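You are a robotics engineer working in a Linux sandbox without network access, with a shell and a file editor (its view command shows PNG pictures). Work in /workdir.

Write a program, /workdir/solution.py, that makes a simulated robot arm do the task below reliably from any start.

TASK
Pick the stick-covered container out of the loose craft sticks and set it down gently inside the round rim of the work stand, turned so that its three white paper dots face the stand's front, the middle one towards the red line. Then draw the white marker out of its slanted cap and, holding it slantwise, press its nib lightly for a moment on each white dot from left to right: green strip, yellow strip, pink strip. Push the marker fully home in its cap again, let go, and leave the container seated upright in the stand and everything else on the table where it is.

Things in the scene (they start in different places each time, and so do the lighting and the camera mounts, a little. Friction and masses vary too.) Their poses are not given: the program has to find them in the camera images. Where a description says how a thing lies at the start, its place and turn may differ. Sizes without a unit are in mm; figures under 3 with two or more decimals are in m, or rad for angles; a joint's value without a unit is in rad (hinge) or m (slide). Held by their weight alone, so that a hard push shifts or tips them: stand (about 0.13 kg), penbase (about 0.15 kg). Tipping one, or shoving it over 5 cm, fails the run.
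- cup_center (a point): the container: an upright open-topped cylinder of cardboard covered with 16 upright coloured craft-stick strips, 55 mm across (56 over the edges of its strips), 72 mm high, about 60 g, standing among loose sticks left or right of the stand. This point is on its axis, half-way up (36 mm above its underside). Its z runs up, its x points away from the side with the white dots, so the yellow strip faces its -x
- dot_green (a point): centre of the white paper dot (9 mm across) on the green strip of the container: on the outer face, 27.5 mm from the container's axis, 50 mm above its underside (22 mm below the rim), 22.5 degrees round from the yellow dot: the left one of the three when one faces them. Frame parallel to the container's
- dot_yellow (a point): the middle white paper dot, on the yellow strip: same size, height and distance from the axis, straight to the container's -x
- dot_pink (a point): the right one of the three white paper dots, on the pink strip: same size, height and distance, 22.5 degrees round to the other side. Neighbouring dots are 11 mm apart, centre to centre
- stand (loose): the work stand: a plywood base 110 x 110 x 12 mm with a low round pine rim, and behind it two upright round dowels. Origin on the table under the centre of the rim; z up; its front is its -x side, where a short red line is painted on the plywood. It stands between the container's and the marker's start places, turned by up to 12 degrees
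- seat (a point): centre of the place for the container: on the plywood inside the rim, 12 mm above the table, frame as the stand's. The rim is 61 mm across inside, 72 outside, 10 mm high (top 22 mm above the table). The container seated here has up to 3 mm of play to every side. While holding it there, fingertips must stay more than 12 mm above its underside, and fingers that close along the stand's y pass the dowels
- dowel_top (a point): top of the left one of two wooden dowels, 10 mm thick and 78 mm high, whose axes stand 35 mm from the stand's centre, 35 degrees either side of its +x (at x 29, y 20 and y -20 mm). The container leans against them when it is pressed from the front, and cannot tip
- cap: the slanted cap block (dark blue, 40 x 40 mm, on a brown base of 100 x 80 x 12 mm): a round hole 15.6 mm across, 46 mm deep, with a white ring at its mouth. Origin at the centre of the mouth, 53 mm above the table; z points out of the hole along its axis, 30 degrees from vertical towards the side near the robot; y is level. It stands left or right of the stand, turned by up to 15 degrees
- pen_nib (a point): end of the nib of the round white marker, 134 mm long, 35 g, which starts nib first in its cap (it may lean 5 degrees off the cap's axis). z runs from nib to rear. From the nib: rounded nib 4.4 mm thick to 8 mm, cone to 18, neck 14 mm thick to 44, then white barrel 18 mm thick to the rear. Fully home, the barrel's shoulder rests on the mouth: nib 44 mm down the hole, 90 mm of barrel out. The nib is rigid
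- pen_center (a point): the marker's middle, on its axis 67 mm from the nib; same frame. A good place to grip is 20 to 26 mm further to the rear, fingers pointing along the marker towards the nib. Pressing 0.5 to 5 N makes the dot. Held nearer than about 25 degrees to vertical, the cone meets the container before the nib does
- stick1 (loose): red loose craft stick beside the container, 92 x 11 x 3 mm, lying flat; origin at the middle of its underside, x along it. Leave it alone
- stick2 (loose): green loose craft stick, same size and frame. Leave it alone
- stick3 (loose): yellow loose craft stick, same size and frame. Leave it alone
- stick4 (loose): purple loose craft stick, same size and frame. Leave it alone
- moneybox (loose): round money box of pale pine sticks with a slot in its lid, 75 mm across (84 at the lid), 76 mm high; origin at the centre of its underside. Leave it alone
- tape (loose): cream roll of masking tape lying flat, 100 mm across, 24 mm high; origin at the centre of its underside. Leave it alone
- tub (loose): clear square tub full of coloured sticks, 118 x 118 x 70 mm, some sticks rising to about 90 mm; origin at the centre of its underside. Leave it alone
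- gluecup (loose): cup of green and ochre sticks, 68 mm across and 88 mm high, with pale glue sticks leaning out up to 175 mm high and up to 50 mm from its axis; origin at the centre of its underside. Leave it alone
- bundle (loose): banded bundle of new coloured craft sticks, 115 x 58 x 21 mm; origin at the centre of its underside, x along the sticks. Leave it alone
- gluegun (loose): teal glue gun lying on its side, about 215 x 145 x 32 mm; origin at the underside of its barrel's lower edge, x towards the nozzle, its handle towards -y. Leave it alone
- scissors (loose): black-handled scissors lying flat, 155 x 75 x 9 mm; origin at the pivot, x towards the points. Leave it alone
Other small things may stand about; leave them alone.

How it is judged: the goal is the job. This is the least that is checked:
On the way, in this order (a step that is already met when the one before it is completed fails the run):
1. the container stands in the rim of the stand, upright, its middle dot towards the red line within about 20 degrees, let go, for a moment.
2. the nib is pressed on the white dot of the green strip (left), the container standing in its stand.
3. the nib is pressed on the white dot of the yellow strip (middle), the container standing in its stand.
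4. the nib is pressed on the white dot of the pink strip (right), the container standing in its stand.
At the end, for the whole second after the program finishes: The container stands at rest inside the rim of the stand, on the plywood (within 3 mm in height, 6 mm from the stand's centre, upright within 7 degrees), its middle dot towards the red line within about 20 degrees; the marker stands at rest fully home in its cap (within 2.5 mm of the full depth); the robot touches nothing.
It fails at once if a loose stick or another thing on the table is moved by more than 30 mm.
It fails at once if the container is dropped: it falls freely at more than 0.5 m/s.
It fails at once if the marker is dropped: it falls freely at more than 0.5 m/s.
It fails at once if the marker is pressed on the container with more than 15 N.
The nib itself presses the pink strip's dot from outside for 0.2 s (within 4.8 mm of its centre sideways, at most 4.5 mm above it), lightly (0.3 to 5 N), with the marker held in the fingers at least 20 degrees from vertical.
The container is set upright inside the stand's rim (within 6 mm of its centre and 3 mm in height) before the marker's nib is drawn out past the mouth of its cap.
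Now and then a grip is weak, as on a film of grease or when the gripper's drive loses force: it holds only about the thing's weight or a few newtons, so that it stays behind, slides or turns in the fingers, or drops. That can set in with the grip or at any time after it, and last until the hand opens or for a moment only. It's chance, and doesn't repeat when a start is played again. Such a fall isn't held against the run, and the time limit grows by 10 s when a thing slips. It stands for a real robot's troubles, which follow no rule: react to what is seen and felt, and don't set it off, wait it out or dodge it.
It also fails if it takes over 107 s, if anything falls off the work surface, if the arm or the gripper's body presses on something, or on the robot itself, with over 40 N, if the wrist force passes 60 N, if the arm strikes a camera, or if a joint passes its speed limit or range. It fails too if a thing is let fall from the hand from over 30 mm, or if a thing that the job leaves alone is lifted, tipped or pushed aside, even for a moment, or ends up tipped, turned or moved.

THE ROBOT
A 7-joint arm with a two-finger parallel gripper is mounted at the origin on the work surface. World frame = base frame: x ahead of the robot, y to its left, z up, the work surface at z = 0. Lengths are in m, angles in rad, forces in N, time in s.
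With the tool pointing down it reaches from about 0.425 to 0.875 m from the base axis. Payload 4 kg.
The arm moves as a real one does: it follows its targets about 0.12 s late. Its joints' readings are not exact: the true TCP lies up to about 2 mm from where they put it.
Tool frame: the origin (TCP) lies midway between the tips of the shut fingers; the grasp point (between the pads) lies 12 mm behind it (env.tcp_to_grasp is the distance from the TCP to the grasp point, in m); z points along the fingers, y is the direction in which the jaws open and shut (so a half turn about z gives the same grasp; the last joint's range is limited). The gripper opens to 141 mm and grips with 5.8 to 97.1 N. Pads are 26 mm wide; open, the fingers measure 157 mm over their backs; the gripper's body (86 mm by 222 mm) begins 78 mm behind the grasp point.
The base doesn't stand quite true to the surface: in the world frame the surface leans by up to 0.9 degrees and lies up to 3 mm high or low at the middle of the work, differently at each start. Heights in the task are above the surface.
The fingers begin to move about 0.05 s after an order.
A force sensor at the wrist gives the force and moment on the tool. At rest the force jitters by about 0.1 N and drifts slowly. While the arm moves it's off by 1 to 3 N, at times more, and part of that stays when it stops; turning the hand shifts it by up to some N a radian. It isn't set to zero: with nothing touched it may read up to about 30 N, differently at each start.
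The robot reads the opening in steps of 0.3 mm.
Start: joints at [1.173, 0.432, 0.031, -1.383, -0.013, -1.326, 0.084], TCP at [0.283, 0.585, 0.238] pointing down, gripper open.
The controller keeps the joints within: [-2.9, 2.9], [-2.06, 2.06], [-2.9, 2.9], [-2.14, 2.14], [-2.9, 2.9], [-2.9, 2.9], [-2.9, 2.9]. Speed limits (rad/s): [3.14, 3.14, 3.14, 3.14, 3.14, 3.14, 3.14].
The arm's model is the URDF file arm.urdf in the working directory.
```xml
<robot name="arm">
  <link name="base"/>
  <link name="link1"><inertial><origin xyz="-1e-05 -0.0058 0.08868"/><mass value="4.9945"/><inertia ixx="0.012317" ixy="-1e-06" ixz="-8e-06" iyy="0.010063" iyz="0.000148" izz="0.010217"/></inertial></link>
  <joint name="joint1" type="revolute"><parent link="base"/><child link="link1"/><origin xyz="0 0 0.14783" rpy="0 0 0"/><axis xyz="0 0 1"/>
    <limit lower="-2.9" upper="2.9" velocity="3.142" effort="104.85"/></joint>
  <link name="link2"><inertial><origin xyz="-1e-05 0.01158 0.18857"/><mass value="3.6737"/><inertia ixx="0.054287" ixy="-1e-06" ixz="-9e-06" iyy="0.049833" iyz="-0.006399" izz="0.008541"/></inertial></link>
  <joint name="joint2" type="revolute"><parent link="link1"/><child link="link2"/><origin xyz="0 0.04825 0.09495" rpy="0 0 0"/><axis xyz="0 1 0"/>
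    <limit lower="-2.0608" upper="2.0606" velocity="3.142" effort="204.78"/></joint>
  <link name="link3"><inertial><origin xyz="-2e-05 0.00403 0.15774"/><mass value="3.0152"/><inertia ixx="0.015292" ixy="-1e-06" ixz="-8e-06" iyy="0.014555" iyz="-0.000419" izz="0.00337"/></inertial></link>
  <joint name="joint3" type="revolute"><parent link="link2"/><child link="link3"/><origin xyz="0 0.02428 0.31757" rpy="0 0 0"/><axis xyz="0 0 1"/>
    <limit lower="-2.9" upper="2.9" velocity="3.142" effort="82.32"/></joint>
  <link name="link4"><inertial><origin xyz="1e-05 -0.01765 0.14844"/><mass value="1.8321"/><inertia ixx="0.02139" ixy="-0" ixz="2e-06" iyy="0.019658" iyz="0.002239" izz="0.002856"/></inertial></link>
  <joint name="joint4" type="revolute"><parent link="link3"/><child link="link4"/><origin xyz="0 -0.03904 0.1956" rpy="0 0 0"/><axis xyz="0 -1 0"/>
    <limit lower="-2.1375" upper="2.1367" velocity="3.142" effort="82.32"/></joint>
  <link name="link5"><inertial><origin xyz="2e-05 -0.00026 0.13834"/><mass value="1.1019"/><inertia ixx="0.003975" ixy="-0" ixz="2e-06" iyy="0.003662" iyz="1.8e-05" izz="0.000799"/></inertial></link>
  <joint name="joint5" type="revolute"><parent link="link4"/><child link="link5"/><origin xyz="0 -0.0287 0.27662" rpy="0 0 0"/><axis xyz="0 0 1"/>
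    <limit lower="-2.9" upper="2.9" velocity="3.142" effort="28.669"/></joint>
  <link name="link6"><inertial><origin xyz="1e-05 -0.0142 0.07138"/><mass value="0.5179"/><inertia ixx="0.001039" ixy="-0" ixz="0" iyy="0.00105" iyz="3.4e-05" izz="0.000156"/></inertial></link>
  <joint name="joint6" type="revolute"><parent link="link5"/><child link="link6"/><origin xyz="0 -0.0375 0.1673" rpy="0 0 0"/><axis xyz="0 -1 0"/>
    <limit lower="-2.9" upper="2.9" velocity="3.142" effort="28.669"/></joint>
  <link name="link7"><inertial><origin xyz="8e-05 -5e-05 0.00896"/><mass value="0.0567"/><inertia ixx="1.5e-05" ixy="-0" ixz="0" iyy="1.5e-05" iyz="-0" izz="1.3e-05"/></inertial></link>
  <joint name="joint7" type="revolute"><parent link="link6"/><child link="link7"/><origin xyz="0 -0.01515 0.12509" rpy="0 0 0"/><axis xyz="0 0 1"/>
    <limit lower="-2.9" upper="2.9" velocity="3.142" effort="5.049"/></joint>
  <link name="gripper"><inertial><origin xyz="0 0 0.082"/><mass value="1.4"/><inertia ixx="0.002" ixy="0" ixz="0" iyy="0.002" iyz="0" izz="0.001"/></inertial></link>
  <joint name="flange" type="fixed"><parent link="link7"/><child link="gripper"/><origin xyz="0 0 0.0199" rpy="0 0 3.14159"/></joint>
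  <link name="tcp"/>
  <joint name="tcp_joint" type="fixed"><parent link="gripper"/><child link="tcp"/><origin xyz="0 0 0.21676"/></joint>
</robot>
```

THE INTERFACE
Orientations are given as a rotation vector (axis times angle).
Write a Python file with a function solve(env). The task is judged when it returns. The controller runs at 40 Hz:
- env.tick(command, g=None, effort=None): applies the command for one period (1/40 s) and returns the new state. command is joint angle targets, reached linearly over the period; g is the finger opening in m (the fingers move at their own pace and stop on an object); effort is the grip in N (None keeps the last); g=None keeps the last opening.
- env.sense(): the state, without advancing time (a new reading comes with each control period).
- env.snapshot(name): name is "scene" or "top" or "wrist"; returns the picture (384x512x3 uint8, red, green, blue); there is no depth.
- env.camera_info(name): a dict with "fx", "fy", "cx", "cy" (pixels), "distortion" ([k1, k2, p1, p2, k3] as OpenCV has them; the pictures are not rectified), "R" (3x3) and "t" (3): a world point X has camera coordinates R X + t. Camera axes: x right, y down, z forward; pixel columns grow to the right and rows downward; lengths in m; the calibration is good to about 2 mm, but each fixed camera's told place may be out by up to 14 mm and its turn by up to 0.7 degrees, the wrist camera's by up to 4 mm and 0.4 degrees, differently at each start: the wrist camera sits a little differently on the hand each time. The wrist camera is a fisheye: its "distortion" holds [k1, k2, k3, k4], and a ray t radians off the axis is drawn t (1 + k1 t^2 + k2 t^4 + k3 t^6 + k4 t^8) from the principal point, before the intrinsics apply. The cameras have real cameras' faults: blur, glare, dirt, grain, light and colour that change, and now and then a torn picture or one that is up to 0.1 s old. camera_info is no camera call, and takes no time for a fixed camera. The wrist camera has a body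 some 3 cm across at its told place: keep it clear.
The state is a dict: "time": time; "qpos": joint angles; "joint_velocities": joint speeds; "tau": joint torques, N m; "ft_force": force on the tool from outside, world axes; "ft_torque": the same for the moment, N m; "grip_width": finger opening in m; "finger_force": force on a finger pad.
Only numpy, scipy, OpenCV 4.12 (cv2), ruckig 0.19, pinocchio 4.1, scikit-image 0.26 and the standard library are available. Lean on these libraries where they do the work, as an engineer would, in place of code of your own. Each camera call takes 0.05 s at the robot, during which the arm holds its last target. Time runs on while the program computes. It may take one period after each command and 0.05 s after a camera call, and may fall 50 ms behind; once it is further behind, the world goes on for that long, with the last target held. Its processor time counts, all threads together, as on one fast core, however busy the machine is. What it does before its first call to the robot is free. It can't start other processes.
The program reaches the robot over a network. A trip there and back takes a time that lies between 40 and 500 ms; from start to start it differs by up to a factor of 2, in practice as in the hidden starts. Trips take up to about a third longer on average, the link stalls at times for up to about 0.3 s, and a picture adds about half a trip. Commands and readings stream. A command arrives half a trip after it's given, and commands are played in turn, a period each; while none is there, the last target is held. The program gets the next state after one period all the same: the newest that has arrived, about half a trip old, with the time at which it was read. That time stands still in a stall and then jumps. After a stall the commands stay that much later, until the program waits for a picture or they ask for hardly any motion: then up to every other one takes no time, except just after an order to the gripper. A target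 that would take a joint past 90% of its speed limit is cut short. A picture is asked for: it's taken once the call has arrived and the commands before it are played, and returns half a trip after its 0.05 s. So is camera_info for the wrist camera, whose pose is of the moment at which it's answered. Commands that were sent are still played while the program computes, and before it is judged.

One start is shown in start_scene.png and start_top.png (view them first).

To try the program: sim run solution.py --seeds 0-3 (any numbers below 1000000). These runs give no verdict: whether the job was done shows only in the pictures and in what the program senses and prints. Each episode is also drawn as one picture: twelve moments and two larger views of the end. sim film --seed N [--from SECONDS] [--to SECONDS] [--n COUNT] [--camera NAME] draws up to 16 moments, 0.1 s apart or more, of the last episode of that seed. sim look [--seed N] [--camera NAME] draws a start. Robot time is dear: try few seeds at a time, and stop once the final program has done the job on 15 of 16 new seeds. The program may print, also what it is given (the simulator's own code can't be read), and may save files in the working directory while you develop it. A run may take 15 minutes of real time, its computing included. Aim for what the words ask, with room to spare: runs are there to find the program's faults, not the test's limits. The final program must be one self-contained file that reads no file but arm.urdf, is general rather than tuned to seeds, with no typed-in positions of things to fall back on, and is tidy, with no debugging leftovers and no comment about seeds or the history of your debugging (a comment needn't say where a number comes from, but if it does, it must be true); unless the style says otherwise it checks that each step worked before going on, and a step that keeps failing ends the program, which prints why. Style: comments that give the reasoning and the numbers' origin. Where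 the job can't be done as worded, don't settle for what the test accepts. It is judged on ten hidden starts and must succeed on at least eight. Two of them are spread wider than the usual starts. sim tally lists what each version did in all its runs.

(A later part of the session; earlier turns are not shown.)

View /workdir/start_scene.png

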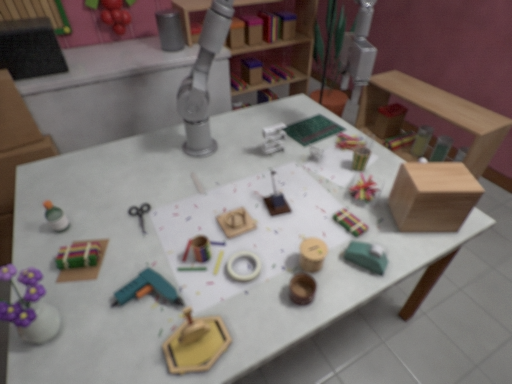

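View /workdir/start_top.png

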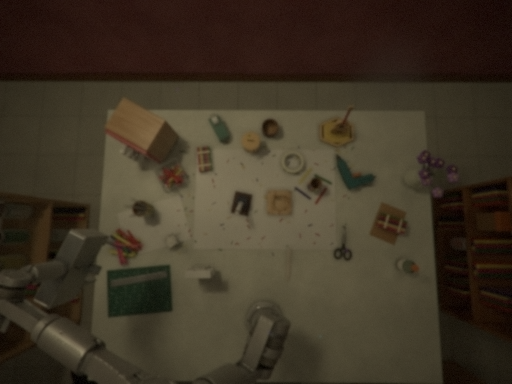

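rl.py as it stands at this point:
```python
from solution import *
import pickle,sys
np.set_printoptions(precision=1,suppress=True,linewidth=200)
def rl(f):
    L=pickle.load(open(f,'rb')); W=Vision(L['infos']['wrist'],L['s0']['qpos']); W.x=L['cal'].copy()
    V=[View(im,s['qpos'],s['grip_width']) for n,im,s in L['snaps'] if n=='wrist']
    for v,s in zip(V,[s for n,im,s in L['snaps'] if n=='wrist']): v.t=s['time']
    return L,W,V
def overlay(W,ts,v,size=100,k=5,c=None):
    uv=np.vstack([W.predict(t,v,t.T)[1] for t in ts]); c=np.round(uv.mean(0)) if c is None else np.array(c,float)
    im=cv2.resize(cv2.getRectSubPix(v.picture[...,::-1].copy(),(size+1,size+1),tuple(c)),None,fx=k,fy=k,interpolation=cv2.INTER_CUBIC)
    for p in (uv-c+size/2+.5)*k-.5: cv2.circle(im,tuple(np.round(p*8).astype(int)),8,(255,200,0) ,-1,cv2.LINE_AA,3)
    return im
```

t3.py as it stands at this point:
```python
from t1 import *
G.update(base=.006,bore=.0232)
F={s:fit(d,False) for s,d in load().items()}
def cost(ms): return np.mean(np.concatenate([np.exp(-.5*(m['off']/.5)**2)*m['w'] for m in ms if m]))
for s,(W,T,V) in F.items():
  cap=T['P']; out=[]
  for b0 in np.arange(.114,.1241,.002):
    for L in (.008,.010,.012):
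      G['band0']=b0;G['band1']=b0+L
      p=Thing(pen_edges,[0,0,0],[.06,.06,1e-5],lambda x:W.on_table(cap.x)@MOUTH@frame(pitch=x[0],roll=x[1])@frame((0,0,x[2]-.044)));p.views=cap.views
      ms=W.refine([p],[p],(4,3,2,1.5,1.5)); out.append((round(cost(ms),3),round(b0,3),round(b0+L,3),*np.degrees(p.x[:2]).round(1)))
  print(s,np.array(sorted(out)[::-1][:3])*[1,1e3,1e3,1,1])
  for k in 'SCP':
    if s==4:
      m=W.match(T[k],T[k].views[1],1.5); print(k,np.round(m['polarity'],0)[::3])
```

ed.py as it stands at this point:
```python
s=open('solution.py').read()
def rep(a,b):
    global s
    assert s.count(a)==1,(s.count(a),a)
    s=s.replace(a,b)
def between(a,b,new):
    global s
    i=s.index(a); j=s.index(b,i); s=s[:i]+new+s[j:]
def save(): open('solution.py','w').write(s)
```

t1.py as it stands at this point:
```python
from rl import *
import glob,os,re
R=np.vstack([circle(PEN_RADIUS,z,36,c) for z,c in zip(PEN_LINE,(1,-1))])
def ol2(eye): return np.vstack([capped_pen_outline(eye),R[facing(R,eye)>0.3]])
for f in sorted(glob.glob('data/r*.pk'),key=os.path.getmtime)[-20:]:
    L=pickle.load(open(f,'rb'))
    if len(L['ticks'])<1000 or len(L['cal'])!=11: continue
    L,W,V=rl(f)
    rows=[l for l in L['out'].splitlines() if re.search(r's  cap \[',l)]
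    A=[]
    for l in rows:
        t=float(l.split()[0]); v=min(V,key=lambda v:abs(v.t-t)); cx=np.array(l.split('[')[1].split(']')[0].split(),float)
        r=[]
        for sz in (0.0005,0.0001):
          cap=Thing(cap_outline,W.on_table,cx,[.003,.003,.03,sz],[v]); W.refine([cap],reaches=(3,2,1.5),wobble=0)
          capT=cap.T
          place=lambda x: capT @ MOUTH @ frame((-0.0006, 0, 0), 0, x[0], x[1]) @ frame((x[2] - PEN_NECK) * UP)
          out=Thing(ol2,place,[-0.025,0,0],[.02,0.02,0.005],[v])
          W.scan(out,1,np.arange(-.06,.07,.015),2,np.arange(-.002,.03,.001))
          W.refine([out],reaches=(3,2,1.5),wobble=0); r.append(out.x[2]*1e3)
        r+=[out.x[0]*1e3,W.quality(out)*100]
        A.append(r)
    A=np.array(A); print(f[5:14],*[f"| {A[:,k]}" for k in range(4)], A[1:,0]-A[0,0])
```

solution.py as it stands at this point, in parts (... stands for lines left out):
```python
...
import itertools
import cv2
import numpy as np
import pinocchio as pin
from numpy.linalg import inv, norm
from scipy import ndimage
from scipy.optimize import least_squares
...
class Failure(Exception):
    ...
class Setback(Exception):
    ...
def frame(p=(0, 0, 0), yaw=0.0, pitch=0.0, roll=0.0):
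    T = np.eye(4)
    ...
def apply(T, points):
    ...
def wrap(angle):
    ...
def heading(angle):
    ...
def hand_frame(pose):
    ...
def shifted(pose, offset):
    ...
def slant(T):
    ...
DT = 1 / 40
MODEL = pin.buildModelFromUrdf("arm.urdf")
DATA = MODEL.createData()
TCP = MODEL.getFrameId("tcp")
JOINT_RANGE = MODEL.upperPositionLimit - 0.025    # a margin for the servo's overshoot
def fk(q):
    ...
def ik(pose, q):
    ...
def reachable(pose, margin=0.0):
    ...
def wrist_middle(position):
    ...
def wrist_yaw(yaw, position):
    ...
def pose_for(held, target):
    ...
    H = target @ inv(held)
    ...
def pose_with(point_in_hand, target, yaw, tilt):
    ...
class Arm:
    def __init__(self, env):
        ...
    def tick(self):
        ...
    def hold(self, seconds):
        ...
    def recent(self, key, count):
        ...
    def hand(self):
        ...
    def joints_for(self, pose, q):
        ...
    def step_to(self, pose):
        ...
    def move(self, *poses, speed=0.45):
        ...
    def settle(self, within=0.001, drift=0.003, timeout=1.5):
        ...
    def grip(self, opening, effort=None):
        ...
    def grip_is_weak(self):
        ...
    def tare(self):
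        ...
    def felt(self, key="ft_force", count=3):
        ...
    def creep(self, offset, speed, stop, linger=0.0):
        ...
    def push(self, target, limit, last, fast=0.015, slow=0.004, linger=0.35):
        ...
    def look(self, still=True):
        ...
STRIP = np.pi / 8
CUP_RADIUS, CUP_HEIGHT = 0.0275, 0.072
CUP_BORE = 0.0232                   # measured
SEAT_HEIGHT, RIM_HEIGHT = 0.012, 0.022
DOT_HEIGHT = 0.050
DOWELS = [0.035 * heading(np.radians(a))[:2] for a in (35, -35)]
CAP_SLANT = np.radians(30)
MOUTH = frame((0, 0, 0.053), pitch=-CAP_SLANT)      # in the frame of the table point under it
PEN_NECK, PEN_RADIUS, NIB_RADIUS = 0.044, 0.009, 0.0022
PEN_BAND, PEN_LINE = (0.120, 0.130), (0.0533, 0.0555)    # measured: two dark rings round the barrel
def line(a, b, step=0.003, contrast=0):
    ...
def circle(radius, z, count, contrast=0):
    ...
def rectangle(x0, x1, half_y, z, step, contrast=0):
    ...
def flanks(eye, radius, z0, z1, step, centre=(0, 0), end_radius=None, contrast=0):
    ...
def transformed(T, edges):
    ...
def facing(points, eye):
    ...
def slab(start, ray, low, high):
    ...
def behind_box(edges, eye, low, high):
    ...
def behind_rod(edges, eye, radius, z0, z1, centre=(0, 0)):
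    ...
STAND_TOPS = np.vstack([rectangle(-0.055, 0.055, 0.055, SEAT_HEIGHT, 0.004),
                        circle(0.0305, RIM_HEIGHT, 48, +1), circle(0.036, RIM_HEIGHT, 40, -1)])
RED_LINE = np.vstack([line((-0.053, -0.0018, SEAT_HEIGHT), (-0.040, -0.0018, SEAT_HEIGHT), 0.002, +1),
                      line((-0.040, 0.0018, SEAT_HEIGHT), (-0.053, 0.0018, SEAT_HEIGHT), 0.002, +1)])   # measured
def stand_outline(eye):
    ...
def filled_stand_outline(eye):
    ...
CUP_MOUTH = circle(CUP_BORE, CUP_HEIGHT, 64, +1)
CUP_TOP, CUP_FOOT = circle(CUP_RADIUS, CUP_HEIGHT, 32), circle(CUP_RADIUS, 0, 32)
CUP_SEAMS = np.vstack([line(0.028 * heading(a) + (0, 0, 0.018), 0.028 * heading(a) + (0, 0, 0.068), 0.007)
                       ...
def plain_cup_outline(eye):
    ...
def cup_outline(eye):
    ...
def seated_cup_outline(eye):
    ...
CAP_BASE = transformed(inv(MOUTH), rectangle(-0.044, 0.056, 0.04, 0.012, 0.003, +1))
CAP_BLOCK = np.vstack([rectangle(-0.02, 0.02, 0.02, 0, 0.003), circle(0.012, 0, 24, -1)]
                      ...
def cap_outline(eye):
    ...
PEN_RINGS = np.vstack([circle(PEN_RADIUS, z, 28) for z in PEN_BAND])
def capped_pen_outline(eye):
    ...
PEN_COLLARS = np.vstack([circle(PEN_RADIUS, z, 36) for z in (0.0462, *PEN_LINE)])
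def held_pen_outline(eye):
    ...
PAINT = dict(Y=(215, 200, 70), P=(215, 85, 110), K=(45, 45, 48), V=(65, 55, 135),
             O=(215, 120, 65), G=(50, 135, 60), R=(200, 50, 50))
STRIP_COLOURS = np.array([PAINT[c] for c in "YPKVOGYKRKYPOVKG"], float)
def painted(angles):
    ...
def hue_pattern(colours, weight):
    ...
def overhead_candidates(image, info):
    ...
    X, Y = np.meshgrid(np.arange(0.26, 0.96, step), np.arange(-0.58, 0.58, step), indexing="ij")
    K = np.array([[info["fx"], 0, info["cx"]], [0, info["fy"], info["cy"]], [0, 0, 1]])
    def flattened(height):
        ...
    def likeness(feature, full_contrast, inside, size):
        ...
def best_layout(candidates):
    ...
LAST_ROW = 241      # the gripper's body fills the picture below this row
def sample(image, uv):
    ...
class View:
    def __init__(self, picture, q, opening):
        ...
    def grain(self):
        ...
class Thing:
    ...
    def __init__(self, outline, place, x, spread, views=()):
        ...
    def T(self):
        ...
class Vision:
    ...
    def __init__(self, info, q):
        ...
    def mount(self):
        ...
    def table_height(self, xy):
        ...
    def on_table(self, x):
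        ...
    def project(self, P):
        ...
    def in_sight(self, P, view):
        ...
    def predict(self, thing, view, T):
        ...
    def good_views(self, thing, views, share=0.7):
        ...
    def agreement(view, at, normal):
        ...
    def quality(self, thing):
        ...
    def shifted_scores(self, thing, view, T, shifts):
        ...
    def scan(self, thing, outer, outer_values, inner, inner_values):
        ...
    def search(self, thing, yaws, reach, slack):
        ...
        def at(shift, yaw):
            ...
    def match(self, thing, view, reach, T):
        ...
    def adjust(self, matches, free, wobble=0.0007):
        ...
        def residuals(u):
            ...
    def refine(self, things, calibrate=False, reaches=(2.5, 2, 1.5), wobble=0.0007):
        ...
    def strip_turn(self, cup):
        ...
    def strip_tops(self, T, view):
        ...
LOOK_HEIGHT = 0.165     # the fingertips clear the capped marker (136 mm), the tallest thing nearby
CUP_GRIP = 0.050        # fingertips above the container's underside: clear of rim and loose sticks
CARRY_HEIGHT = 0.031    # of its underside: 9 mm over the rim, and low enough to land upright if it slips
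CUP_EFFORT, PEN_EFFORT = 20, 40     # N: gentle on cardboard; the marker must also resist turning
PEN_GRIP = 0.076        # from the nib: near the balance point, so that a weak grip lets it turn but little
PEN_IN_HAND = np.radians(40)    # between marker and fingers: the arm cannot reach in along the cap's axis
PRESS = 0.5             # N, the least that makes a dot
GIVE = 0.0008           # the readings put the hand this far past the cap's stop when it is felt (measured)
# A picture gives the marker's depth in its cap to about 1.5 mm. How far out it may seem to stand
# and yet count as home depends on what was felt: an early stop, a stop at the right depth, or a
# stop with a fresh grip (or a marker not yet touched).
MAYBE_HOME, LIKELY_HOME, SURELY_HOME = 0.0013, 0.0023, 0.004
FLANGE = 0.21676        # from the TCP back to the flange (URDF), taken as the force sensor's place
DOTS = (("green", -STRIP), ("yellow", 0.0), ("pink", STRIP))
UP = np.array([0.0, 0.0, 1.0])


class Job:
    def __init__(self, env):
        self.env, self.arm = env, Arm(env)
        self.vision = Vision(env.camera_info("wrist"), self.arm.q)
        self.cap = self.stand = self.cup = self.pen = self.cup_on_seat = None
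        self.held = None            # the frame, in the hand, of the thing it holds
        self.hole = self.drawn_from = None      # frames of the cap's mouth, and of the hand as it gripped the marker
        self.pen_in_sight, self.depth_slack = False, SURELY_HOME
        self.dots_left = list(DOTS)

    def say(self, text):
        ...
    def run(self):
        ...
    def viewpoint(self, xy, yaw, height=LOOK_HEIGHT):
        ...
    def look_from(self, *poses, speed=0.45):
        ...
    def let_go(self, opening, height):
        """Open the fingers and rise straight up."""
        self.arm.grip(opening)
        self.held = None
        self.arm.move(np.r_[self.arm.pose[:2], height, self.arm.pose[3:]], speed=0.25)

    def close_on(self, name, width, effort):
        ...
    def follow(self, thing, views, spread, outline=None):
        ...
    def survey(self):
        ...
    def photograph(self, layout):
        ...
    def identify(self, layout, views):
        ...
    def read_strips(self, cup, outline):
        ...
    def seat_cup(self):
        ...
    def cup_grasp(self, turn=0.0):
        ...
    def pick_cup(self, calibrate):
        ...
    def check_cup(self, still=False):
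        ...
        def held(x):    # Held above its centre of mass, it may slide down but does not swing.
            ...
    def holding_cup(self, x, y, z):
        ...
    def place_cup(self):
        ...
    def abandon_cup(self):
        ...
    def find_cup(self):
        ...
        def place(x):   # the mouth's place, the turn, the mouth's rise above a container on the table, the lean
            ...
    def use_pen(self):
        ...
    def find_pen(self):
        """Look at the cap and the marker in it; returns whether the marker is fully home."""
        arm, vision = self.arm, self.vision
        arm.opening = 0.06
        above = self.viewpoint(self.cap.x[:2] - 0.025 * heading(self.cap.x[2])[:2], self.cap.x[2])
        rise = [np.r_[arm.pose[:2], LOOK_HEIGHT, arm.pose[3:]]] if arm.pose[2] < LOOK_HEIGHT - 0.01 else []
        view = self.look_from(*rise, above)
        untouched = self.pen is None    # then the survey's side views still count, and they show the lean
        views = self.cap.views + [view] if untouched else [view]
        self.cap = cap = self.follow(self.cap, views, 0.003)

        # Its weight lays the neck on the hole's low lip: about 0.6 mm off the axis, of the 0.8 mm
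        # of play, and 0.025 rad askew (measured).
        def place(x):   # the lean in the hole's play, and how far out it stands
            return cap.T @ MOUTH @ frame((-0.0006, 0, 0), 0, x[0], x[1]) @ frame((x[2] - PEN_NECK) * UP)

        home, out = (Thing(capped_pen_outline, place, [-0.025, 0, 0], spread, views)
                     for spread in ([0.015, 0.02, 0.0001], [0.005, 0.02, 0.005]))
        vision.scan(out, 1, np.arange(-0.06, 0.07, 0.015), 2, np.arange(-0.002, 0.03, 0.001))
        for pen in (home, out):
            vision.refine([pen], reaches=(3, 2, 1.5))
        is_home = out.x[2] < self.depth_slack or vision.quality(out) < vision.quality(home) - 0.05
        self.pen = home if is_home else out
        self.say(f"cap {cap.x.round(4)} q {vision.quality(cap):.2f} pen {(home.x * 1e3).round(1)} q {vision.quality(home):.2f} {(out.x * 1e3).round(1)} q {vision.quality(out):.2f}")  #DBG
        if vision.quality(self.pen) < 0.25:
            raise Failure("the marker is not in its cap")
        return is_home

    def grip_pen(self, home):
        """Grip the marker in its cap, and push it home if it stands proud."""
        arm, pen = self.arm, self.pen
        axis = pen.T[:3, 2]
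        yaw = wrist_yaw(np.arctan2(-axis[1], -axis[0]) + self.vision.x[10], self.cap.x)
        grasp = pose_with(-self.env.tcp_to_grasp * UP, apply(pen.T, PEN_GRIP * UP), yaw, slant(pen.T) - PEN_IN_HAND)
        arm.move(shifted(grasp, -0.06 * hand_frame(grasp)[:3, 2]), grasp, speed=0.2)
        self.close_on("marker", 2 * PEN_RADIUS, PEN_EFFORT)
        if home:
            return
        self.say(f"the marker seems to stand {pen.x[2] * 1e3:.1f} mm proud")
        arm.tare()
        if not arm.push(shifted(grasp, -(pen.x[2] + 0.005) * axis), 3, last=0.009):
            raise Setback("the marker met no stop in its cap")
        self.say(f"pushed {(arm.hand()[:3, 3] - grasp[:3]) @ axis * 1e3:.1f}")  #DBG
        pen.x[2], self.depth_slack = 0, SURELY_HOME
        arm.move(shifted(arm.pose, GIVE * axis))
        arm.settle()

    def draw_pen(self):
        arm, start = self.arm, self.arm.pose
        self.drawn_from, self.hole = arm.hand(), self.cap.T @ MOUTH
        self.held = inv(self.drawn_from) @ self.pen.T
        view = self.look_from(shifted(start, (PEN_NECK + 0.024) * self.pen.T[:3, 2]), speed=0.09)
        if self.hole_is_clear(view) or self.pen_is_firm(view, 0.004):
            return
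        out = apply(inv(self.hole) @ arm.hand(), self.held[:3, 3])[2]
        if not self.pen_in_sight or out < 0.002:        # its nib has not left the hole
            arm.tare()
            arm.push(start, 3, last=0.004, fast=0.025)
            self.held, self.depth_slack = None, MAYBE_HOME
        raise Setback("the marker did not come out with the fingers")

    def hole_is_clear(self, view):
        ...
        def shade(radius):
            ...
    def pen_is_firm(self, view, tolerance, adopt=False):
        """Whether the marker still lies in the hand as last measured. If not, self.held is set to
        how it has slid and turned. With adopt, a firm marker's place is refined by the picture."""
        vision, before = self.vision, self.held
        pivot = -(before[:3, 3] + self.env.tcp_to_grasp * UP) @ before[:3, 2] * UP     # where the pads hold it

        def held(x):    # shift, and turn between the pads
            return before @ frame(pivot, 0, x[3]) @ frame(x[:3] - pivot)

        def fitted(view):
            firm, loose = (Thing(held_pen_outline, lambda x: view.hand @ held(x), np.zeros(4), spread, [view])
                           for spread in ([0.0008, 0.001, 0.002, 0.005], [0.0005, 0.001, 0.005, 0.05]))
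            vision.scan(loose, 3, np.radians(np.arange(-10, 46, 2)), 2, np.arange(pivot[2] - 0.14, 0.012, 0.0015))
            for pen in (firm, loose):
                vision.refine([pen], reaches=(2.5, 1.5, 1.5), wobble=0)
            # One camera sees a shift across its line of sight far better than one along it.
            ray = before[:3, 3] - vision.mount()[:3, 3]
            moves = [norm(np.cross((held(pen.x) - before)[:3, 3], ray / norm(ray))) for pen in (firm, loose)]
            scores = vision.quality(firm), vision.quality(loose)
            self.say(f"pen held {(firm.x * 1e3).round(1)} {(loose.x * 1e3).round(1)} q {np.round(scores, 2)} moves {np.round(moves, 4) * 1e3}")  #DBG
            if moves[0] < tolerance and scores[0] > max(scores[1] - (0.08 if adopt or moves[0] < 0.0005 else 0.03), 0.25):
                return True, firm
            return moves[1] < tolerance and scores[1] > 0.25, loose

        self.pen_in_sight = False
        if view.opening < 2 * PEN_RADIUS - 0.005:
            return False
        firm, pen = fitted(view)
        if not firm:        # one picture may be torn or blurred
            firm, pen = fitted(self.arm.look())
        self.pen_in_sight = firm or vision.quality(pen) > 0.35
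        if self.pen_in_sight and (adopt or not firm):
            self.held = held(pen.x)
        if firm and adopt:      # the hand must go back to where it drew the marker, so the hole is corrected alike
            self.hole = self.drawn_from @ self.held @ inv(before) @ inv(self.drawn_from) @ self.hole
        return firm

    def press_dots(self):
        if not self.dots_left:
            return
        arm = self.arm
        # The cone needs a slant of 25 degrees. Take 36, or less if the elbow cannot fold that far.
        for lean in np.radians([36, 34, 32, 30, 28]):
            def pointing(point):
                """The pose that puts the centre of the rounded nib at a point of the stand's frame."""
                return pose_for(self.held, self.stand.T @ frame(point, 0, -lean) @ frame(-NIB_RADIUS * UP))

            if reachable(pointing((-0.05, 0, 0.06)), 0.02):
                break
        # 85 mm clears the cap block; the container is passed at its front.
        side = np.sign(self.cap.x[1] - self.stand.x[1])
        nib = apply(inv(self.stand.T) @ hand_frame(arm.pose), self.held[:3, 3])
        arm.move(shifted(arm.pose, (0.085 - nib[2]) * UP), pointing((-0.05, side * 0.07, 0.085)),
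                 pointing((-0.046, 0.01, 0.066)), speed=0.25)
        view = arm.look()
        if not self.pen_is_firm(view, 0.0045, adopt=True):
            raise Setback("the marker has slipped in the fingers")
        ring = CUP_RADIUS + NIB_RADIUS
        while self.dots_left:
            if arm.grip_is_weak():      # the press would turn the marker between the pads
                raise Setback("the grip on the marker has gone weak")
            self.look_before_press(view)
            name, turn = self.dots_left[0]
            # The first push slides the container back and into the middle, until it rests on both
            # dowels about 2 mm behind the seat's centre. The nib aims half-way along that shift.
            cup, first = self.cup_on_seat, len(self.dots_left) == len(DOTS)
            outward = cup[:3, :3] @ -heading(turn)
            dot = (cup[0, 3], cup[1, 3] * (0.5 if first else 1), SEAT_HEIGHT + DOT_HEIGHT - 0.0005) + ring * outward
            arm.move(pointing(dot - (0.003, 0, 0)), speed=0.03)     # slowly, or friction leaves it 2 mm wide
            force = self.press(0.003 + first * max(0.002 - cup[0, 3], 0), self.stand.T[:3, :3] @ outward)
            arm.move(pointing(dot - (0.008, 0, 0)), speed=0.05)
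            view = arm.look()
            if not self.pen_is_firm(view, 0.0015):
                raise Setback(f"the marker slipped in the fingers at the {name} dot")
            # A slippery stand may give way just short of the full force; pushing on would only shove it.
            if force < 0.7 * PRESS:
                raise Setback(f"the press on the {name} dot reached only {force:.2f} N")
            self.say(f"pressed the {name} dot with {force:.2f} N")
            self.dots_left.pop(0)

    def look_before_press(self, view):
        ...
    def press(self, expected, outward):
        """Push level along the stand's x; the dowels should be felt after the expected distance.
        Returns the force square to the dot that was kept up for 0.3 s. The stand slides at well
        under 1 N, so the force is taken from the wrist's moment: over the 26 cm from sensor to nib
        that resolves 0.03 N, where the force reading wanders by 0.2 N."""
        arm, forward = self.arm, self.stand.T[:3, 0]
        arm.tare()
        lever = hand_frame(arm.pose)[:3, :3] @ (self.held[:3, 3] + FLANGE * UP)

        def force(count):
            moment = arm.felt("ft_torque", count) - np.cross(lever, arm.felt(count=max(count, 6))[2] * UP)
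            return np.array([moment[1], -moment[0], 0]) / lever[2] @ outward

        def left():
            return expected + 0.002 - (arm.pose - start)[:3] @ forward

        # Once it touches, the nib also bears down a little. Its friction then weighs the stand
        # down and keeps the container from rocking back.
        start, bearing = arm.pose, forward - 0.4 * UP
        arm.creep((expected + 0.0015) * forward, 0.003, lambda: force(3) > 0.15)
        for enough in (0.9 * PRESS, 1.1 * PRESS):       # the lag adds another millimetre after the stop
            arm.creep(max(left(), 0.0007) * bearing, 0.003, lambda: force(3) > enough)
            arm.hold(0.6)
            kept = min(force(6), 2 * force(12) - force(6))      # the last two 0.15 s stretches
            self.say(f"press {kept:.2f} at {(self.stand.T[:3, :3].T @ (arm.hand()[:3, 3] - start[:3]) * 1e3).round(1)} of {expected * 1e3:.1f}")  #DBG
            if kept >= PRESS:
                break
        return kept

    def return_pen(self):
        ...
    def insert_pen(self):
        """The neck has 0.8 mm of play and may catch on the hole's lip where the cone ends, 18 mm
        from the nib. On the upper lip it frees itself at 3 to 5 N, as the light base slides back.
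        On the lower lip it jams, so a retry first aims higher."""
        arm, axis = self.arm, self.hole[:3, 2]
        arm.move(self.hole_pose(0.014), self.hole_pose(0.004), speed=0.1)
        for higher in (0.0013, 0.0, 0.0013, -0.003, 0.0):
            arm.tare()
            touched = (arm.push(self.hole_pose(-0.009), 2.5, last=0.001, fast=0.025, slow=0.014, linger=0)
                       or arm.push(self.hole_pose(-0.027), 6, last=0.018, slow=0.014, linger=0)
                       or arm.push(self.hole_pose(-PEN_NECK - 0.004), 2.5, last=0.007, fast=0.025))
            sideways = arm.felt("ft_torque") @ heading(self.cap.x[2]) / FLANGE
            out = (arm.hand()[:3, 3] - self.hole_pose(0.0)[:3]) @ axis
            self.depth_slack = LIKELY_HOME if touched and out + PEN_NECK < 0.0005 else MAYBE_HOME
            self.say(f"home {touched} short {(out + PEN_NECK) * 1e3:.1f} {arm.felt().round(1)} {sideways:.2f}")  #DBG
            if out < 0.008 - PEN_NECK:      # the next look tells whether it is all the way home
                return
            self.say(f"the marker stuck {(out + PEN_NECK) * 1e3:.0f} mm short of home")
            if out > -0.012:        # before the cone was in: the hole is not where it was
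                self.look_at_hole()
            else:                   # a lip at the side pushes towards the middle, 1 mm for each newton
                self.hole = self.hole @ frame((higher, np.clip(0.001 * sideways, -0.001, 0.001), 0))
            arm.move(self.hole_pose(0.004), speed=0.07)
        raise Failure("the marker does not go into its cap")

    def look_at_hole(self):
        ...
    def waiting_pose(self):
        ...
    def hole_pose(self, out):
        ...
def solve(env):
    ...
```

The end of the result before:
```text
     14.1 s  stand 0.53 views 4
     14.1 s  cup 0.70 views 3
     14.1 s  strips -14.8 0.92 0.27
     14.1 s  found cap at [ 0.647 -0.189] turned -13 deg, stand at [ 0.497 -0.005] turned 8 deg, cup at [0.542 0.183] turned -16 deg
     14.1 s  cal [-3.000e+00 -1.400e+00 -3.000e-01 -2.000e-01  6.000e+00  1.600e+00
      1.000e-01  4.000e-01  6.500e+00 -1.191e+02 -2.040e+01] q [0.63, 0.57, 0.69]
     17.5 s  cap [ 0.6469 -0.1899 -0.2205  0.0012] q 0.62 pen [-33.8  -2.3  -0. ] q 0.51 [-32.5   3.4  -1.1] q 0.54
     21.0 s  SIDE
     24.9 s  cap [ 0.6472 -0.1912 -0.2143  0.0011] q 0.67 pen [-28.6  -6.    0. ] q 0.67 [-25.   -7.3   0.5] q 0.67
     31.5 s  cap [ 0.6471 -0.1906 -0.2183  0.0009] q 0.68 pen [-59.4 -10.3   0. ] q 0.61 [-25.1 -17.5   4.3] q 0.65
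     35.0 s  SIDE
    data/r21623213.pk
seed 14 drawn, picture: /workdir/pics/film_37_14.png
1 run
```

```bash
cd /workdir && cat > t3.py <<'E'
from rl import *
L,W,V=rl('data/r21623213.pk'); print([round(v.t,1) for v in V])
R=np.vstack([circle(PEN_RADIUS,z,36,c) for z,c in zip(PEN_LINE,(1,-1))])
def ol2(eye): return np.vstack([capped_pen_outline(eye),R[facing(R,eye)>0.3],flanks(eye,PEN_RADIUS,.076,.118,.005)])
ims=[]
for vs in ([v for v in V if 17<v.t<23],[v for v in V if v.t>31]):
    cap=Thing(cap_outline,W.on_table,L['cap'],[.003,.003,.03,.001],vs); W.refine([cap],reaches=(4,3,2,1.5)); capT=cap.T
    place=lambda x: capT @ MOUTH @ frame((x[3], 0, 0), 0, x[0], x[1]) @ frame((x[2] - PEN_NECK) * UP)
    p=Thing(ol2,place,[-0.04,0,0.001,-.0005],[.05,0.02,0.005,.0005],vs); W.refine([p],reaches=(4,3,2,1.5)); print(p.x*1e3,W.quality(p),W.quality(cap))
    v=vs[-1]; c=np.round(W.project(apply(inv(v.hand@W.mount())@capT@MOUTH,[0,0,0.02])))
    ims.append(cv2.resize(cv2.getRectSubPix(v.picture[...,::-1].copy(),(110,110),tuple(c)),None,fx=8,fy=8,interpolation=cv2.INTER_CUBIC))
cv2.imwrite('m.png',np.hstack(ims))
E
python3 t3.py
```

View /workdir/m.png

```text
[4.7, 7.2, 9.8, 11.8, 14.1, 17.5, 21.0, 21.4, 24.9, 31.5, 35.0, 35.4]
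[-32.4   0.   -0.9  -0.3] 0.46453022956848145 0.6654677987098694
[-64.7 -13.3   0.5  -0.6] 0.47193393111228943 0.6298903822898865
```

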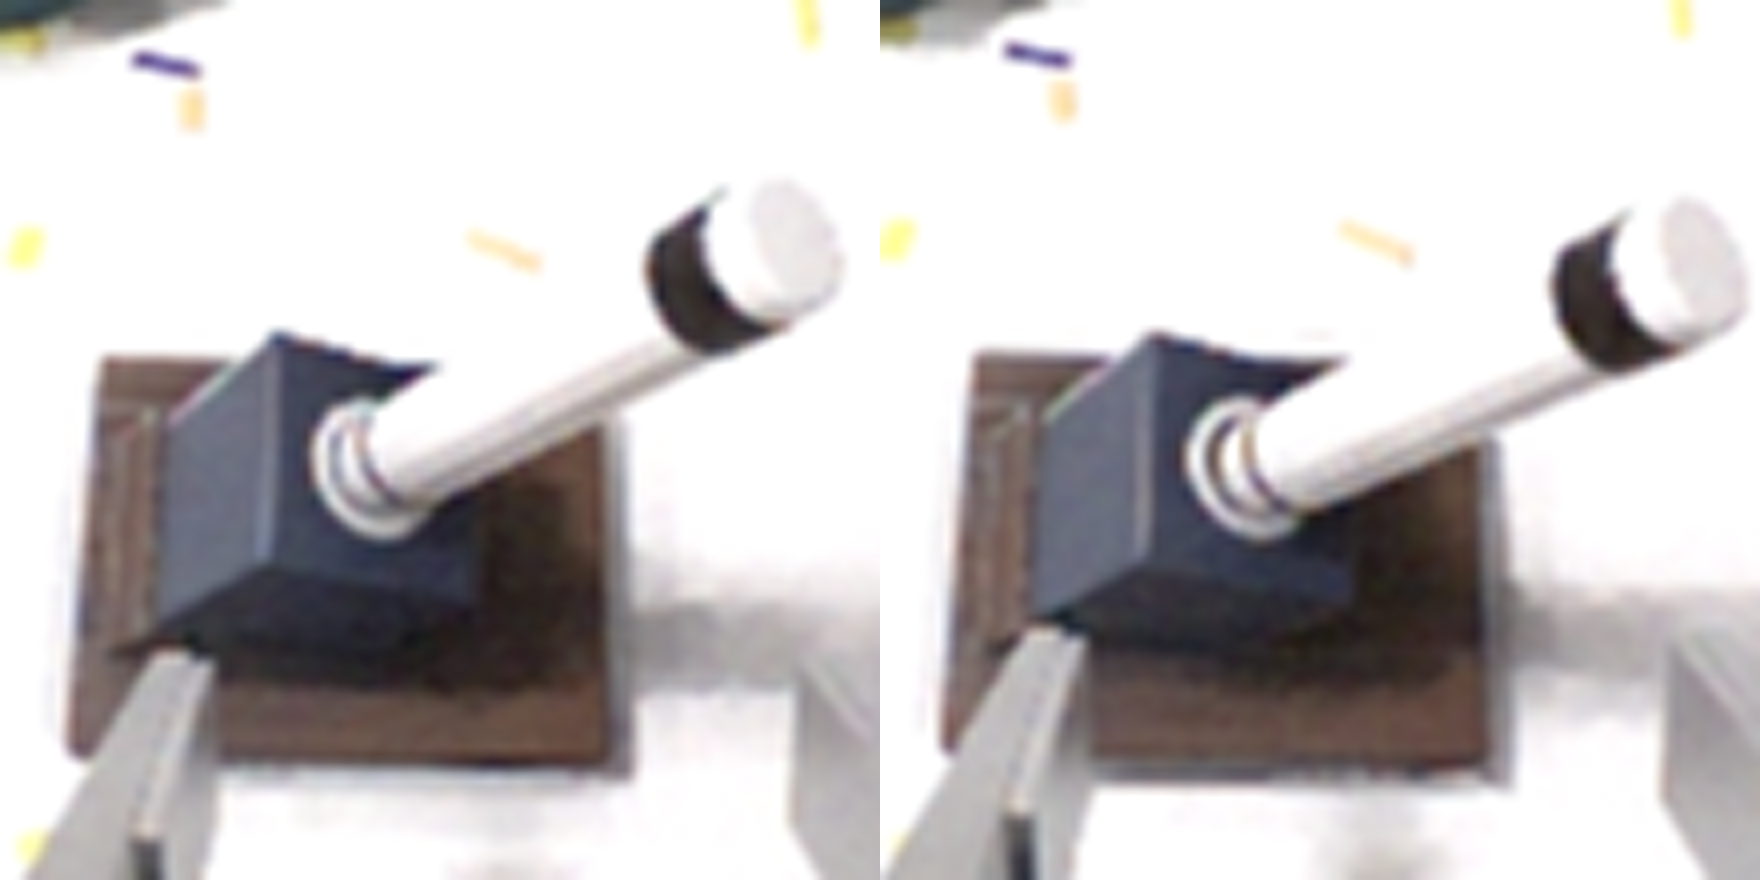

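```bash
cd /workdir && python3 - <<'E'
import pickle,numpy as np
T=pickle.load(open('data/r21505145.pk','rb'))['ticks']
print([(round(s['time'],2),round(s['finger_force'],1)) for q,g,s in T if g==0 and 43<s['time']<60 and s['finger_force']<39][::4])
E
cat > e2.py <<'E'
from ed import *
import ed
between("GIVE = 0.0008","FLANGE = 0.21676 ","")
rep("        self.pen_in_sight, self.depth_slack = False, SURELY_HOME\n","        self.pen_in_sight = False\n")
rep("            self.depth_slack = LIKELY_HOME if touched and out + PEN_NECK < 0.0005 else MAYBE_HOME\n","")
rep("self.held, self.depth_slack = None, MAYBE_HOME","self.held = None")
between("        # Its weight lays the neck","        self.pen = home if",'''        # Its weight lays the neck on the hole's low lip. Measured: pushed home, it lies 0.6 mm off the
        # axis and 0.025 rad askew; if it slid the last bit by itself, it leans by all its play and
        # rests 1.4 mm higher. From above, lean looks like depth, so each case is fitted by itself.
        play = -0.0016 / 0.026      # 1.6 mm between neck and hole, over the 26 mm of the neck

        def place(x):   # the lean, forwards and sideways, and how far it stands proud of its stop
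            rise = 0.0014 * np.clip((x[0] + 0.03) / (play + 0.03), 0, 1)
            return cap.T @ MOUTH @ frame((-0.0006, 0, 0), 0, x[0], x[1]) @ frame((rise + x[2] - PEN_NECK) * UP)

        home = Thing(capped_pen_outline, place, [-0.025, 0, 0], [0.015 if untouched else 0.025, 0.02, 0.0001], views)
        out = Thing(capped_pen_outline, place, [play, 0, 0], [0.002, 0.02, 0.005], views)
        vision.scan(out, 1, np.arange(-0.06, 0.07, 0.015), 2, np.arange(-0.008, 0.03, 0.001))
        for pen in (home, out):
            vision.refine([pen], reaches=(3, 2, 1.5))
        is_home = out.x[2] < 0.0012 or vision.quality(out) < vision.quality(home) - 0.05
''')
rep('''        pen.x[2], self.depth_slack = 0, SURELY_HOME
        arm.move(shifted(arm.pose, GIVE * axis))
        arm.settle()
''','''        pen.x[2] = 0
''')
rep("""3, last=0.009):""","""2.5, last=0.009, slow=0.003):""")
rep('''            touched = (arm.push(self.hole_pose(-0.009), 2.5, last=0.001, fast=0.025, slow=0.014, linger=0)
                       or arm.push(self.hole_pose(-0.027), 6, last=0.018, slow=0.014, linger=0)
                       or arm.push(self.hole_pose(-PEN_NECK - 0.004), 2.5, last=0.007, fast=0.025))
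''','''            caught = (arm.push(self.hole_pose(-0.009), 2.5, last=0.001, fast=0.025, slow=0.014, linger=0)
                      or arm.push(self.hole_pose(-0.027), 6, last=0.018, slow=0.014, linger=0))
            if not caught:
                arm.push(self.hole_pose(-PEN_NECK - 0.004), 2.5, last=0.007, fast=0.025)
''')
rep('f"home {touched} short','f"home {caught} short')
between("        for enough in (0.9 * PRESS","        return kept",'''        # Rows: the force to stop at (the lag adds another millimetre), and the force that will do.
        # The last try is for a container that stuck and then slid away from under the nib.
        for stop, enough in PRESS * np.array([(0.9, 1), (1.1, WEAKEST), (1.1, WEAKEST)]):
            arm.creep(max(left(), 0.0007) * bearing, 0.003, lambda: force(3) > stop)
            arm.hold(0.6)
            kept = min(force(6), 2 * force(12) - force(6))      # the last two 0.15 s stretches
            self.say(f"press {kept:.2f} at {(self.stand.T[:3, :3].T @ (arm.hand()[:3, 3] - start[:3]) * 1e3).round(1)} of {expected * 1e3:.1f}")  #DBG
            if kept >= enough or left() <= 0 and stop > PRESS:
                break
''')
rep('''            # A slippery stand may give way just short of the full force; pushing on would only shove it.
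            if force < 0.7 * PRESS:''','''            if force < WEAKEST * PRESS:''')
rep('''FLANGE = 0.21676 ''','''WEAKEST = 0.7           # share of it that must do if the stand slides away first; more would only shove it
FLANGE = 0.21676 ''')
save()
E
python3 e2.py; cat > t1.py <<'E'
from rl import *
import glob,os,re,solution
class A:
    pose=np.r_[0,0,1.,0,0]; state={'time':0}
for f in sorted(glob.glob('data/r*.pk'),key=os.path.getmtime)[-23:]:
    L=pickle.load(open(f,'rb'))
    if len(L['ticks'])<1000 or len(L['cal'])!=11: continue
    L,W,V=rl(f)
    for l in [l for l in L['out'].splitlines() if re.search(r's  cap \[',l)][1:]:
        t=float(l.split()[0]); v=min(V,key=lambda v:abs(v.t-t)); cx=np.array(l.split('[')[1].split(']')[0].split(),float)
        j=Job.__new__(Job); j.arm=A(); j.vision=W; j.pen=1; j.cap=Thing(cap_outline,W.on_table,cx,[1]*4); j.look_from=lambda *a:v; j.say=lambda s:print(f[5:14],t,s[s.index('pen'):],end=' ')
        print(j.find_pen())
E
python3 t1.py
```

```text
[(50.53, 16.8)]
r19371918 80.0 pen [-41.7   3.3   0. ] q 0.55 [-61.5   5.4  -2. ] q 0.56 True
r19462194 73.7 pen [-36.    7.8   0. ] q 0.71 [-61.5  12.   -2.6] q 0.71 True
r19462194 109.6 pen [-58.  -17.4   0. ] q 0.66 [-61.5 -24.5   0.1] q 0.69 True
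r19756820 71.3 pen [-17.   -8.2  -0. ] q 0.60 [-61.5  -8.4  -4.6] q 0.61 True
r19769771 83.0 pen [-32.1  -7.5   0. ] q 0.71 [-61.5  -8.4  -3.1] q 0.70 True
r19781123 87.2 pen [-38.9  -4.    0. ] q 0.68 [-61.5  -2.3  -2.3] q 0.69 True
r19822847 80.3 pen [-51.1   1.4   0. ] q 0.56 [-61.6   1.9  -0.8] q 0.55 True
r19822847 107.6 pen [-30.7  -2.6   0. ] q 0.58 [-61.6   0.5  -3.4] q 0.57 True
r19906153 80.6 pen [-26.1   9.7   0. ] q 0.63 [-61.5  15.6  -3.8] q 0.63 True
r19909223 75.2 pen [-34.4   0.9   0. ] q 0.61 [-61.5   2.   -2.9] q 0.62 True
r20212451 81.0 pen [12.   0.4 -0. ] q 0.64 [-61.5  10.2  -7.1] q 0.67 True
r20213908 79.9 pen [-1.1 -5.9 -0. ] q 0.61 [-61.5   0.7  -6.1] q 0.64 True
r20219329 87.9 pen [-23.2  11.6  -0. ] q 0.56 [-61.6  18.5  -4.2] q 0.56 True
r20239481 90.1 pen [-24.1  -0.2   0. ] q 0.64 [-61.5   2.8  -3.9] q 0.64 True
r20393744 79.9 pen [-5.7  3.1 -0. ] q 0.66 [-61.5  12.2  -5.7] q 0.67 True
r20821402 71.4 pen [-26.1  -5.9  -0. ] q 0.65 [-61.5  -2.5  -3.8] q 0.65 True
r20825794 76.4 pen [-25.7 -12.9  -0. ] q 0.58 [-61.5 -12.5  -3.9] q 0.59 True
r20860914 81.8 pen [-3.5 -1.9 -0. ] q 0.61 [-61.5   4.2  -5.7] q 0.64 True
r20867523 63.1 pen [-61.5  -3.7   0. ] q 0.67 [-61.5  -6.6   0.6] q 0.67 True
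r20867523 94.8 pen [-34.5  -8.9   0. ] q 0.66 [-61.5 -10.2  -2.8] q 0.66 True
r20980939 70.6 pen [-27.   -5.4   0. ] q 0.61 [-61.5  -5.2  -3.7] q 0.64 True
r20983574 74.9 pen [-25.6 -10.    0. ] q 0.65 [-61.5  -7.7  -3.8] q 0.65 True
r21484713 65.1 pen [-53.1  -6.7   0. ] q 0.58 [-61.5  -8.9  -0.6] q 0.58 True
r21484713 97.7 pen [-54.  -20.9   0. ] q 0.58 [-61.5 -25.8  -0.4] q 0.58 True
r21484713 106.1 pen [-53.  -26.9   0. ] q 0.59 [-61.5 -34.9  -0.7] q 0.60 True
r21505145 64.2 pen [-58.2  -9.6   0. ] q 0.66 [-61.5 -11.9   0. ] q 0.67 True
r21505145 102.5 pen [-61.2 -18.8   0. ] q 0.67 [-61.5 -23.3   0.4] q 0.68 True
r21505145 111.1 pen [-60.2 -31.4   0. ] q 0.66 [-61.5 -40.8   0.3] q 0.68 True
r21623213 24.9 pen [-31.7  -6.4   0. ] q 0.67 [-61.5  -4.1  -3.1] q 0.68 True
r21623213 31.5 pen [-61.5 -12.3   0. ] q 0.65 [-61.5 -14.3   0.6] q 0.66 True
```

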